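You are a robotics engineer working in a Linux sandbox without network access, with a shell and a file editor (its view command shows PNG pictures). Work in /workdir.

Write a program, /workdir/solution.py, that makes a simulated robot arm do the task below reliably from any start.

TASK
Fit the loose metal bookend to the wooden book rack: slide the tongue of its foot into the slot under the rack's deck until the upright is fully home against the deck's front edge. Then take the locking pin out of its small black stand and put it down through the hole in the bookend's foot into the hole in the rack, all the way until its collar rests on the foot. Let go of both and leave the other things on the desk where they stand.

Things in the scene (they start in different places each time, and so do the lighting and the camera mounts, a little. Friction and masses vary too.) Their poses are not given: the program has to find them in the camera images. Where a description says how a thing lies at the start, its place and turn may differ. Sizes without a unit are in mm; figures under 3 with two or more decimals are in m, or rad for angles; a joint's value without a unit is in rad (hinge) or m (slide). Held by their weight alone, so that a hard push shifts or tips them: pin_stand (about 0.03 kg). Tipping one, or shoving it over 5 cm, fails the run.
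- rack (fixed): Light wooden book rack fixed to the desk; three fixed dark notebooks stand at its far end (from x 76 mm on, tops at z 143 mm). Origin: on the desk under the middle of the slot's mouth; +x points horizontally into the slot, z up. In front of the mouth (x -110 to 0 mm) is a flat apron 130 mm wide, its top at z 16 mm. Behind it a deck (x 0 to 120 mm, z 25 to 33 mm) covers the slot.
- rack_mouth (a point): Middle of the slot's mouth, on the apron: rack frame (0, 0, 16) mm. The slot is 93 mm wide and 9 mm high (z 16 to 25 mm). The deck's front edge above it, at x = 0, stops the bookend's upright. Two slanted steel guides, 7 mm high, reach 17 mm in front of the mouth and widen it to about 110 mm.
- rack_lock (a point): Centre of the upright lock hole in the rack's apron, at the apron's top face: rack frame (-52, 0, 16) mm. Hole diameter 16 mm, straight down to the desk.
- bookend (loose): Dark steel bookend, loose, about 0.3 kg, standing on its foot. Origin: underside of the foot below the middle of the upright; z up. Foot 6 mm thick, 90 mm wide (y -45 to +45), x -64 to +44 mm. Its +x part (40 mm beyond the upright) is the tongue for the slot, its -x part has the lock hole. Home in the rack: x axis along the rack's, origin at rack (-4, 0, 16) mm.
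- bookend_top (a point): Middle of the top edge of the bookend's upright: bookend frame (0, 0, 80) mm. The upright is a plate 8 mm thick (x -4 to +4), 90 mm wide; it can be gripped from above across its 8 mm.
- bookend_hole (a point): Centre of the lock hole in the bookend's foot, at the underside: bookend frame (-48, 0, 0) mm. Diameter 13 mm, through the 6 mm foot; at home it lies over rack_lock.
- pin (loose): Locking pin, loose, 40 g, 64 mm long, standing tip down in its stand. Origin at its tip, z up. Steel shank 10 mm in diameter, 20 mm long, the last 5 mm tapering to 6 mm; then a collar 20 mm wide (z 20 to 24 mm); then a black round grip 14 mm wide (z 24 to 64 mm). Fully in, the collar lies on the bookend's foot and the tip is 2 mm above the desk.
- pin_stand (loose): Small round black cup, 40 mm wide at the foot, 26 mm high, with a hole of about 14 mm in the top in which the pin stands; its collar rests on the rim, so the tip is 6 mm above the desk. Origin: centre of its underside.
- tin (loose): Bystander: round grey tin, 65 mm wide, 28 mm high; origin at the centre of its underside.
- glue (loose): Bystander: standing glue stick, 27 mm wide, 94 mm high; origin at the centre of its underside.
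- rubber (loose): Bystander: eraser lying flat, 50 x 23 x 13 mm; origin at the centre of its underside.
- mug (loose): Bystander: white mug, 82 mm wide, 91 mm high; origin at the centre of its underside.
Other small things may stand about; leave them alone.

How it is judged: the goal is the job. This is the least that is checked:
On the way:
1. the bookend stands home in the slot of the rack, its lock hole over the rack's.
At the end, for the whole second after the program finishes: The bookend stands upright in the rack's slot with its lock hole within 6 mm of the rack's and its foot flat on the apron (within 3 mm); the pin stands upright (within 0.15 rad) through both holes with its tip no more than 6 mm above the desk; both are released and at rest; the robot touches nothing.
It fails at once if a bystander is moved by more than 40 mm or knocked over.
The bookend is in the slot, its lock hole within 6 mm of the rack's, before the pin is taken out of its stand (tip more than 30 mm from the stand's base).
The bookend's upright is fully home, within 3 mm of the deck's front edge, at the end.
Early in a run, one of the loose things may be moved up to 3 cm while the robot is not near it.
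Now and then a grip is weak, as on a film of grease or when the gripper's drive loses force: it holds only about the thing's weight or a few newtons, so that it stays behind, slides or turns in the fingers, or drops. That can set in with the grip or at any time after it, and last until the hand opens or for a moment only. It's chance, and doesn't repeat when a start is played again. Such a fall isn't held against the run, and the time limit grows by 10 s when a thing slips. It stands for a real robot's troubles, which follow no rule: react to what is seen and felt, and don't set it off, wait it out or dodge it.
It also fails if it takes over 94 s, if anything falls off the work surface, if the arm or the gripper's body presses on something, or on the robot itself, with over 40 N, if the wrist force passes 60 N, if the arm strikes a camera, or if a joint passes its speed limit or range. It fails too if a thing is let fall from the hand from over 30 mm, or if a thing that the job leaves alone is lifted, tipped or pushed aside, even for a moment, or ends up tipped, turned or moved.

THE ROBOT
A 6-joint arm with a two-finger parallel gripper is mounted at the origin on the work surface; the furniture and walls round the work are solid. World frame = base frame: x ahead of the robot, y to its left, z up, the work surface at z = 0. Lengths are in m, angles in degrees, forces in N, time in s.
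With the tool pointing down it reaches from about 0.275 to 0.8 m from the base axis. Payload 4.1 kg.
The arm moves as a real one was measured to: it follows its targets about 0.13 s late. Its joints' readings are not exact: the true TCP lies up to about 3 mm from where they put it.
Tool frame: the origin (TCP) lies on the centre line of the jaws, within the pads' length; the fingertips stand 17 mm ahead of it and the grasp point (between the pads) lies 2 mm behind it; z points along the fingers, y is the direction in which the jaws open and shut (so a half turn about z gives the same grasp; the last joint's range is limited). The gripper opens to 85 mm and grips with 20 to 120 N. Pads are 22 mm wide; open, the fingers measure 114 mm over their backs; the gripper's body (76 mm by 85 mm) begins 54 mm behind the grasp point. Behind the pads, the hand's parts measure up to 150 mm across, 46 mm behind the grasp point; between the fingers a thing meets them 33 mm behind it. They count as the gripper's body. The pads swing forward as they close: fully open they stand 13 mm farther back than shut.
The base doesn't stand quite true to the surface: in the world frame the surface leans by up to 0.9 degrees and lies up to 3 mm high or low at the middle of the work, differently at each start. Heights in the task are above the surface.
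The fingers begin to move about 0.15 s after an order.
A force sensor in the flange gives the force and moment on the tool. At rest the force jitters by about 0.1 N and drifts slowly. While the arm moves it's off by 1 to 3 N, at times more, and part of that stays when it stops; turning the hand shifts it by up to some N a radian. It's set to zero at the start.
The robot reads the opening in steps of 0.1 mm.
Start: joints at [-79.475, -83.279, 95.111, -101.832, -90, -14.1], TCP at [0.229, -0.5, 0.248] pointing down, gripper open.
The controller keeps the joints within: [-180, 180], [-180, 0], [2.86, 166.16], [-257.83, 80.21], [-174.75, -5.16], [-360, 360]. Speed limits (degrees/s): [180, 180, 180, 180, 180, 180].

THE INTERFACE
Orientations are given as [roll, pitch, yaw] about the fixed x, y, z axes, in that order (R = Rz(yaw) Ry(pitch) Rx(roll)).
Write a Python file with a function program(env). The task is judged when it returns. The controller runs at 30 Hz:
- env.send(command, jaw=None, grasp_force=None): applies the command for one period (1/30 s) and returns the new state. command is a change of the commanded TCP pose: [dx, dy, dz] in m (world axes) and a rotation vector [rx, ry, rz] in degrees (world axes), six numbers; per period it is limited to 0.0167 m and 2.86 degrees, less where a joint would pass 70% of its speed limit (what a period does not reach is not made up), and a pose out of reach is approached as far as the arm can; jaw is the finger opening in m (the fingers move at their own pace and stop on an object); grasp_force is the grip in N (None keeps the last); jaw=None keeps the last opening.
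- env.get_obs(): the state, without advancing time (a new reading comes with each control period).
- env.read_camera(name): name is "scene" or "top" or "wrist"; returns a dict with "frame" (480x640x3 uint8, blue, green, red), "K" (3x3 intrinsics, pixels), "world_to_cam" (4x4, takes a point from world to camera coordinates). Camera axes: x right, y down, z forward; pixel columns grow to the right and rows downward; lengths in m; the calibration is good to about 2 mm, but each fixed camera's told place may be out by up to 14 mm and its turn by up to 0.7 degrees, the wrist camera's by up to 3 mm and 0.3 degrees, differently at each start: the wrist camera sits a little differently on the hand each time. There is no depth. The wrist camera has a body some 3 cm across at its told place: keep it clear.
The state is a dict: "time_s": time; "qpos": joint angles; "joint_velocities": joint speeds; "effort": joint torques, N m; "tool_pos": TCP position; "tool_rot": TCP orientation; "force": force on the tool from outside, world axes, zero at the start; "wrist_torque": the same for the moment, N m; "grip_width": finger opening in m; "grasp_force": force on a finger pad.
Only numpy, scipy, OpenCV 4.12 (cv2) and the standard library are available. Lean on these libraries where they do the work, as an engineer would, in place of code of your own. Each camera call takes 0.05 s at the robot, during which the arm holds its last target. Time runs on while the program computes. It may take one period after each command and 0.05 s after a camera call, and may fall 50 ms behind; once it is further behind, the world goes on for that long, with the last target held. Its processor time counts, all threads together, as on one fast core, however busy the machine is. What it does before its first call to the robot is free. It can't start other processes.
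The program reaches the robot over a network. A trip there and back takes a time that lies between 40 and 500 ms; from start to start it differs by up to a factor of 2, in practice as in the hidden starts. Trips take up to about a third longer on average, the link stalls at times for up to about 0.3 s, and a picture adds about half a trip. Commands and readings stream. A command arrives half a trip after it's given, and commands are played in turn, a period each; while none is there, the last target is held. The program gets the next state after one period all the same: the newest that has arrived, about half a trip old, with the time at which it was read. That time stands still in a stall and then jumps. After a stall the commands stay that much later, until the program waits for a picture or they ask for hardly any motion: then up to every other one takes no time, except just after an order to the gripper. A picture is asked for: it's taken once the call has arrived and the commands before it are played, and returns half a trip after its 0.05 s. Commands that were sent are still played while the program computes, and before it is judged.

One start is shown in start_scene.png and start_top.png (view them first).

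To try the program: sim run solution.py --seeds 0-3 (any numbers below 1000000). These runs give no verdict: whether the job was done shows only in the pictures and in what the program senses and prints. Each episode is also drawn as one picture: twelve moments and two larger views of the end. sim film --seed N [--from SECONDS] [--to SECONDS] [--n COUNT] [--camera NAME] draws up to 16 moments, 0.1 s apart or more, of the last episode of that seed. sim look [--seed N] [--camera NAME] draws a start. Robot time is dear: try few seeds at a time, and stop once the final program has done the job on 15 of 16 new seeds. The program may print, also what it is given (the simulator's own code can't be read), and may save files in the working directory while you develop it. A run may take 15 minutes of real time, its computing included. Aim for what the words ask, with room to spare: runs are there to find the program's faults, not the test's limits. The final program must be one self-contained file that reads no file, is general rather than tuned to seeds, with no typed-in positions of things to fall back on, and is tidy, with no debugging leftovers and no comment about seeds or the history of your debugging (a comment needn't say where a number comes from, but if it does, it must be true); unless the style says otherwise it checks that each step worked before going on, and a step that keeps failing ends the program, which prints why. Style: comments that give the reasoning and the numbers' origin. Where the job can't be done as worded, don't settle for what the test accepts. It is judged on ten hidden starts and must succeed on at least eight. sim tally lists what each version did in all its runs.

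View /workdir/start_scene.png

View /workdir/start_top.png

```bash
cd /workdir; ls -la; sim --help; sim run --help; sim look --help; sim film --help; nproc; python3 -c "import cv2,scipy,sys;print(cv2.__version__,scipy.__version__,sys.version)"
```

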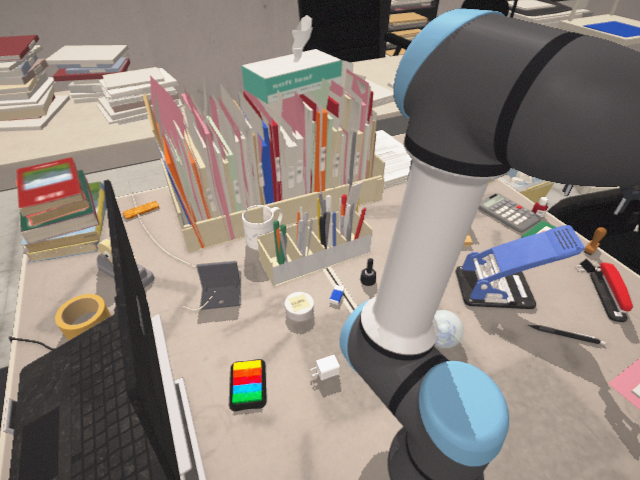

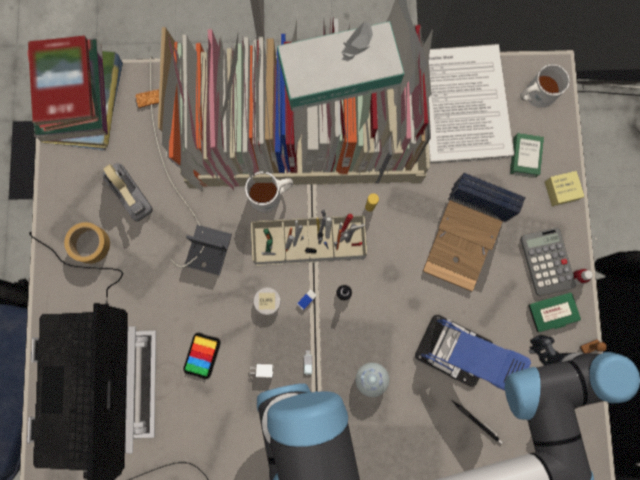

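```text
total 952
drwxr-xr-x  3 agent agent   4096 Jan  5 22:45 .
drwxr-xr-x 23 root  root    4096 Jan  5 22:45 ..
drwxr-xr-x  2 agent agent   4096 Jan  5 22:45 pics
-rw-r--r--  1 agent agent 484291 Jan  1  1970 start_scene.png
-rw-r--r--  1 agent agent 472924 Jan  1  1970 start_top.png
usage: sim [-h] {run,look,film,tally} ...

positional arguments:
  {run,look,film,tally}

options:
  -h, --help            show this help message and exit
usage: sim run [-h] [--seeds SEEDS] [--film] program

positional arguments:
  program

options:
  -h, --help     show this help message and exit
  --seeds SEEDS
  --film
usage: sim look [-h] [--seed SEED] [--camera CAMERA]

options:
  -h, --help       show this help message and exit
  --seed SEED
  --camera CAMERA
usage: sim film [-h] [--seed SEED] [--from START] [--to STOP] [--n N]
                [--camera CAMERA]

options:
  -h, --help       show this help message and exit
  --seed SEED
  --from START
  --to STOP
  --n N
  --camera CAMERA
4
4.12.0 1.16.1 3.13.15 (main, Aug  5 2026, 12:25:43) [GCC 15.3.0]
```

```bash
cd /workdir; for s in 1 2 3 4 5 6; do sim look --seed $s --camera top; done; sim look --seed 1 --camera wrist; ls pics
```

```text
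picture: /workdir/pics/look_1.png
picture: /workdir/pics/look_2.png
picture: /workdir/pics/look_3.png
picture: /workdir/pics/look_4.png
picture: /workdir/pics/look_5.png
picture: /workdir/pics/look_6.png
picture: /workdir/pics/look_7.png
look_1.png
look_2.png
look_3.png
look_4.png
look_5.png
look_6.png
look_7.png
```

```bash
cd /workdir; python3 -c "
import cv2,numpy as np
I=[cv2.imread(f'pics/look_{i}.png') for i in range(1,8)]
print([i.shape for i in I])
cv2.imwrite('m.png',np.vstack([np.hstack(I[0:2]),np.hstack(I[2:4]),np.hstack(I[4:6])]))"
```

View /workdir/m.png

View /workdir/pics/look_7.png

```text
[(480, 640, 3), (480, 640, 3), (480, 640, 3), (480, 640, 3), (480, 640, 3), (480, 640, 3), (480, 640, 3)]
```

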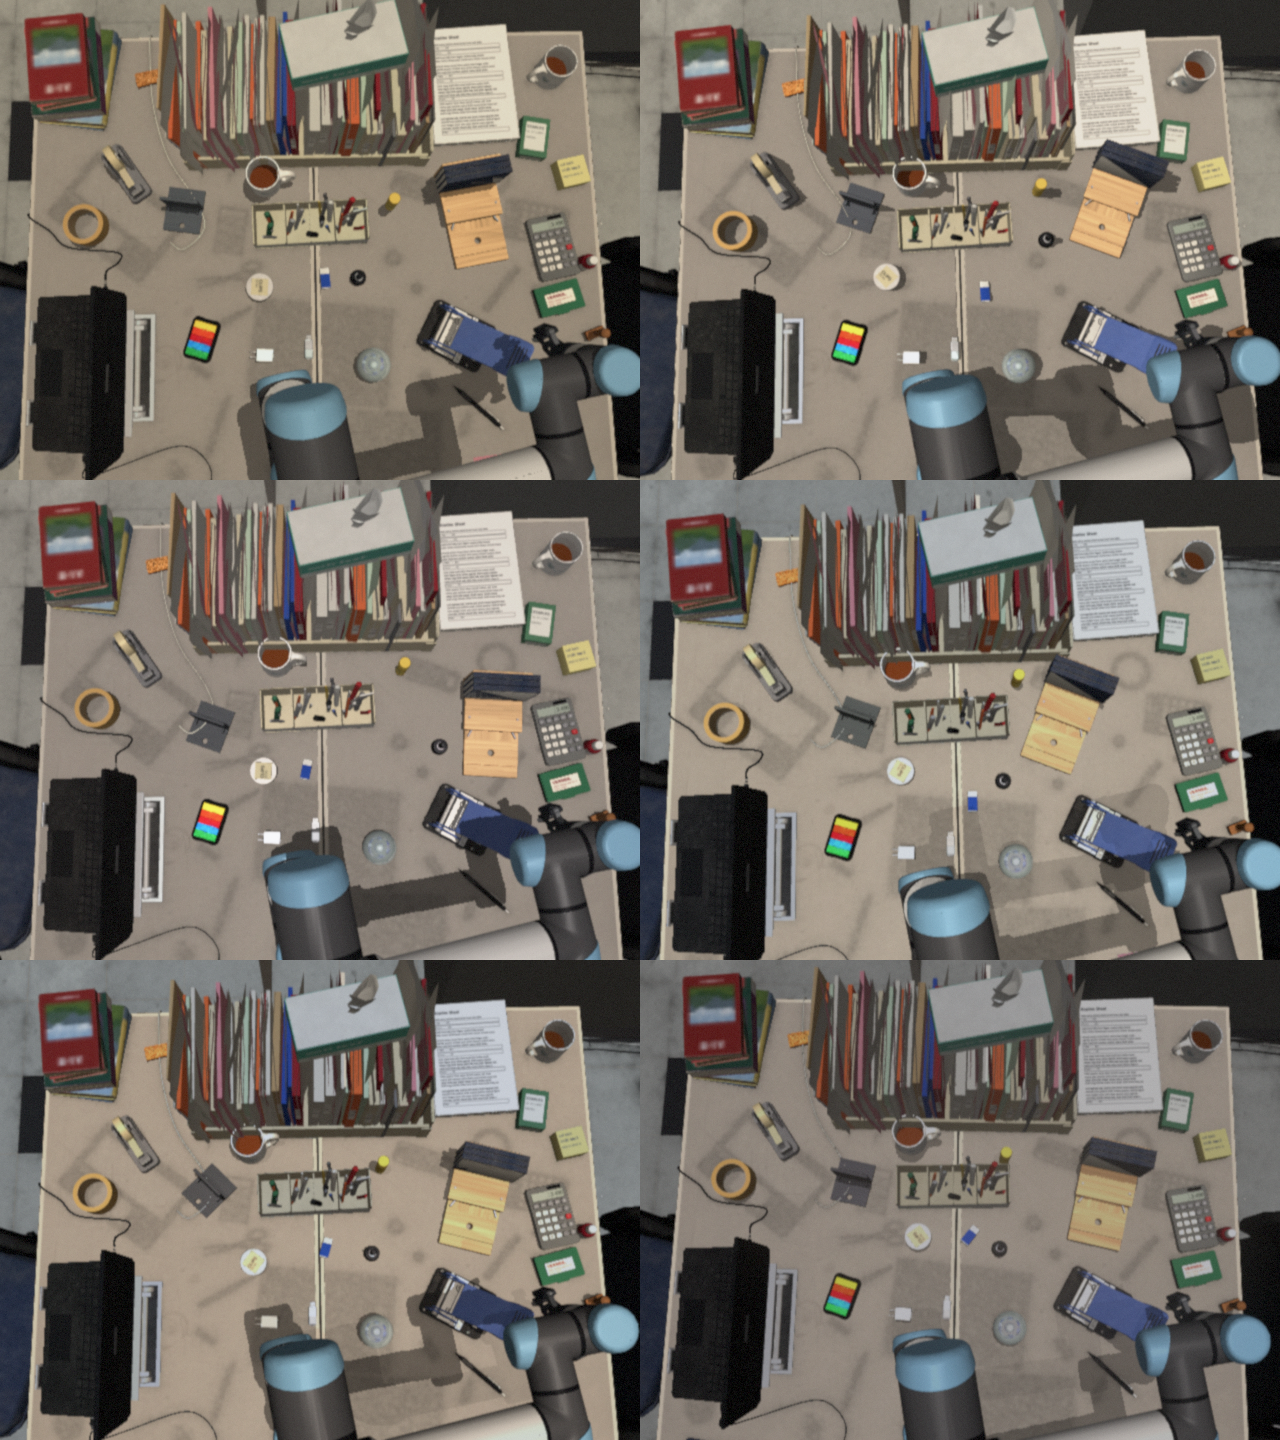

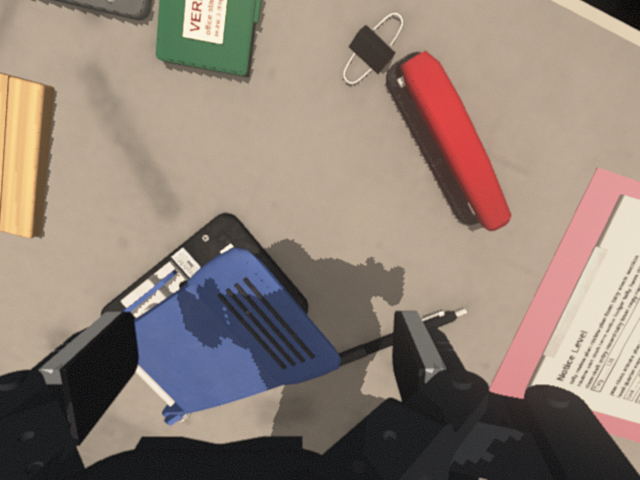

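```bash
cd /workdir; mkdir -p d; cat > p0.py <<'E'
import numpy as np, pickle, time
def program(env):
    np.set_printoptions(precision=4,suppress=True)
    s=env.get_obs(); print(s)
    out={'s':s}
    for n in ['top','scene','wrist']:
        c=env.read_camera(n); out[n]=c
        print(n,c['K'],np.linalg.inv(c['world_to_cam']),env.get_obs()['time_s'],c.keys())
    pickle.dump(out,open('d/p0_%d.pkl'%(time.time()*1000%1e8),'wb'))
    for i in range(45):
        s=env.send([0,0,0.004 if i<10 else 0,0,0,0],jaw=0.03); print(i,round(s['time_s'],3),np.array(s['tool_pos']),np.array(s['force']),s['grip_width'])
E
sim run p0.py --seeds 1; ls d pics
```

```text
seed 1: ran (3.46 s)
  peaks (forces smoothed over 0.04 s; joint_speed as a share of its limit): {'wrist_N': 1.02, 'joint_speed': 0.09}
  printed:
    {'time_s': 0.0, 'qpos': array([ -79.4752,  -83.2794,   95.1108, -101.8322,  -90.0002,  -14.1003]), 'joint_velocities': array([-0.038 ,  0.0324, -0.1479, -0.0063,  0.1917,  0.1385]), 'effort': array([  0.3358, -27.9528, -22.6884,  -2.5201,   0.0254,   0.0034]), 'tool_pos': array([ 0.2292, -0.5   ,  0.2483]), 'tool_rot': array([179.9996,  -0.0008, -65.3749]), 'force': array([0., 0., 0.]), 'wrist_torque': array([0.0074, 0.0049, 0.0028]), 'grasp_force': 0.0, 'grip_width': 0.085396}
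    top [[626.2213   0.     316.5221]
     [  0.     626.2213 243.0924]
     [  0.       0.       1.    ]] [[-0.0189 -0.993   0.1169  0.3098]
     [-0.9998  0.0189 -0.0012 -0.0245]
     [-0.001  -0.1169 -0.9931  1.516 ]
     [ 0.      0.      0.      1.    ]] 0.1417 dict_keys(['frame', 'K', 'world_to_cam'])
    scene [[408.5465   0.     316.8446]
     [  0.     408.5465 238.6905]
     [  0.       0.       1.    ]] [[-0.4391 -0.6088  0.6608 -0.1152]
     [-0.8984  0.2993 -0.3213  0.2948]
     [-0.0021 -0.7347 -0.6783  0.7303]
     [ 0.      0.      0.      1.    ]] 0.35 dict_keys(['frame', 'K', 'world_to_cam'])
    wrist [[426.5074   0.     323.2759]
     [  0.     426.5074 241.7818]
     [  0.       0.       1.    ]] [[-0.9093 -0.4015 -0.1096  0.2417]
     [-0.4162  0.8775  0.2381 -0.5687]
     [ 0.0006  0.2621 -0.965   0.3743]
     [ 0.      0.      0.      1.    ]] 0.55 dict_keys(['frame', 'K', 'world_to_cam'])
    0 0.583 [ 0.2292 -0.5     0.2483] [-0.0818  0.0231 -0.0976] 0.085396
    1 0.625 [ 0.2292 -0.5     0.2483] [ 0.3329  0.2575 -0.2501] 0.085396
    2 0.65 [ 0.2292 -0.5     0.2483] [0.0359 0.1164 0.0249] 0.085396
    3 0.683 [ 0.2292 -0.5     0.2483] [ 0.3249  0.4196 -0.4694] 0.085396
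    4 0.717 [ 0.2292 -0.4999  0.2487] [-0.3235 -0.0899 -2.094 ] 0.085396
    5 0.75 [ 0.2291 -0.4998  0.2501] [-0.094   1.1798 -3.106 ] 0.085396
    6 0.783 [ 0.2291 -0.4998  0.2525] [ 0.0774  0.9052 -1.8136] 0.085396
    7 0.817 [ 0.2292 -0.4999  0.2555] [ 0.0164  1.5926 -1.5518] 0.084064
    8 0.85 [ 0.2292 -0.4999  0.2588] [-0.314  -0.3216 -0.3581] 0.07991999999999999
    9 0.883 [ 0.2292 -0.5     0.2623] [-0.266   0.8129 -0.9998] 0.07547999999999999
    10 0.917 [ 0.2292 -0.5     0.2659] [-0.6072  0.8715 -0.7812] 0.070892
    11 0.95 [ 0.2292 -0.5     0.2697] [ 0.174   0.8447 -0.6328] 0.066304
    12 0.983 [ 0.2292 -0.5     0.2735] [ 0.5565  0.1143 -0.1997] 0.061419999999999995
    13 1.017 [ 0.2292 -0.5     0.2775] [ 0.435  -0.5562  0.2557] 0.056535999999999996
    14 1.05 [ 0.2292 -0.5001  0.2812] [-0.4938 -0.3256  1.3765] 0.051651999999999997
    15 1.083 [ 0.2292 -0.5002  0.2841] [-0.2812  0.5365  1.4001] 0.046472
    16 1.108 [ 0.2292 -0.5002  0.2855] [-0.3141  0.7704  0.027 ] 0.042623999999999995
    17 1.15 [ 0.2292 -0.5001  0.287 ] [ 0.0213  0.4601 -0.6159] 0.036112
    18 1.192 [ 0.2292 -0.5001  0.2877] [ 0.0393  0.6594 -0.3598] 0.030636
    19 1.217 [ 0.2292 -0.5     0.2879] [0.2891 0.5192 0.2815] 0.030043999999999998
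    20 1.25 [ 0.2292 -0.5     0.2881] [0.4722 0.399  0.3144] 0.030043999999999998
    21 1.283 [ 0.2292 -0.5     0.2882] [0.3381 0.7826 0.0941] 0.030043999999999998
    22 1.317 [ 0.2292 -0.5     0.2882] [0.2518 0.5277 0.3365] 0.030043999999999998
    23 1.35 [ 0.2292 -0.5     0.2883] [0.3565 0.2613 0.251 ] 0.030043999999999998
    24 1.383 [ 0.2292 -0.5     0.2883] [0.3462 0.7582 0.3256] 0.030043999999999998
    25 1.417 [ 0.2292 -0.5     0.2883] [0.3687 0.5953 0.176 ] 0.030043999999999998
    26 1.45 [ 0.2292 -0.5     0.2883] [0.3774 0.6051 0.1335] 0.030043999999999998
    27 1.483 [ 0.2292 -0.5     0.2883] [0.4887 0.2646 0.3789] 0.030043999999999998
    28 1.517 [ 0.2292 -0.5     0.2883] [-0.0833  0.6235  0.3273] 0.030043999999999998
    29 1.558 [ 0.2292 -0.5     0.2883] [-0.1468  0.315   0.4759] 0.030043999999999998
    30 1.583 [ 0.2292 -0.5     0.2883] [0.0915 0.277  0.5669] 0.030043999999999998
    31 1.617 [ 0.2292 -0.5     0.2883] [0.3808 0.7522 0.7841] 0.030043999999999998
    32 1.65 [ 0.2292 -0.5     0.2883] [0.2702 0.6512 0.489 ] 0.030043999999999998
    33 1.683 [ 0.2292 -0.5     0.2883] [0.1946 0.3109 0.4133] 0.030043999999999998
    34 1.717 [ 0.2292 -0.5     0.2883] [0.3523 0.4893 0.5507] 0.030043999999999998
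    35 1.75 [ 0.2292 -0.5     0.2883] [0.2534 0.4394 0.5857] 0.030043999999999998
    36 1.783 [ 0.2292 -0.5     0.2883] [0.3149 0.4546 0.2151] 0.030043999999999998
    37 1.817 [ 0.2292 -0.5     0.2883] [0.2218 0.3693 0.1425] 0.030043999999999998
    38 1.85 [ 0.2292 -0.5     0.2883] [0.3343 0.6115 0.5995] 0.030043999999999998
    39 1.883 [ 0.2292 -0.5     0.2883] [0.002  0.5248 0.4418] 0.030043999999999998
    40 1.925 [ 0.2292 -0.5     0.2883] [0.1482 0.231  0.3963] 0.030043999999999998
    41 1.95 [ 0.2292 -0.5     0.2883] [0.3628 0.5616 0.308 ] 0.030043999999999998
    42 1.983 [ 0.2292 -0.5     0.2883] [0.2807 0.482  0.406 ] 0.030043999999999998
    43 2.017 [ 0.2292 -0.5     0.2883] [0.3006 0.6852 0.6092] 0.030043999999999998
    44 2.058 [ 0.2292 -0.5     0.2883] [0.1456 0.4014 0.3169] 0.030043999999999998
seed 1 drawn, picture: /workdir/pics/film_1_1.png
1 run
d:
p0_14363334.pkl

pics:
film_1_1.png
look_1.png
look_2.png
look_3.png
look_4.png
look_5.png
look_6.png
look_7.png
```

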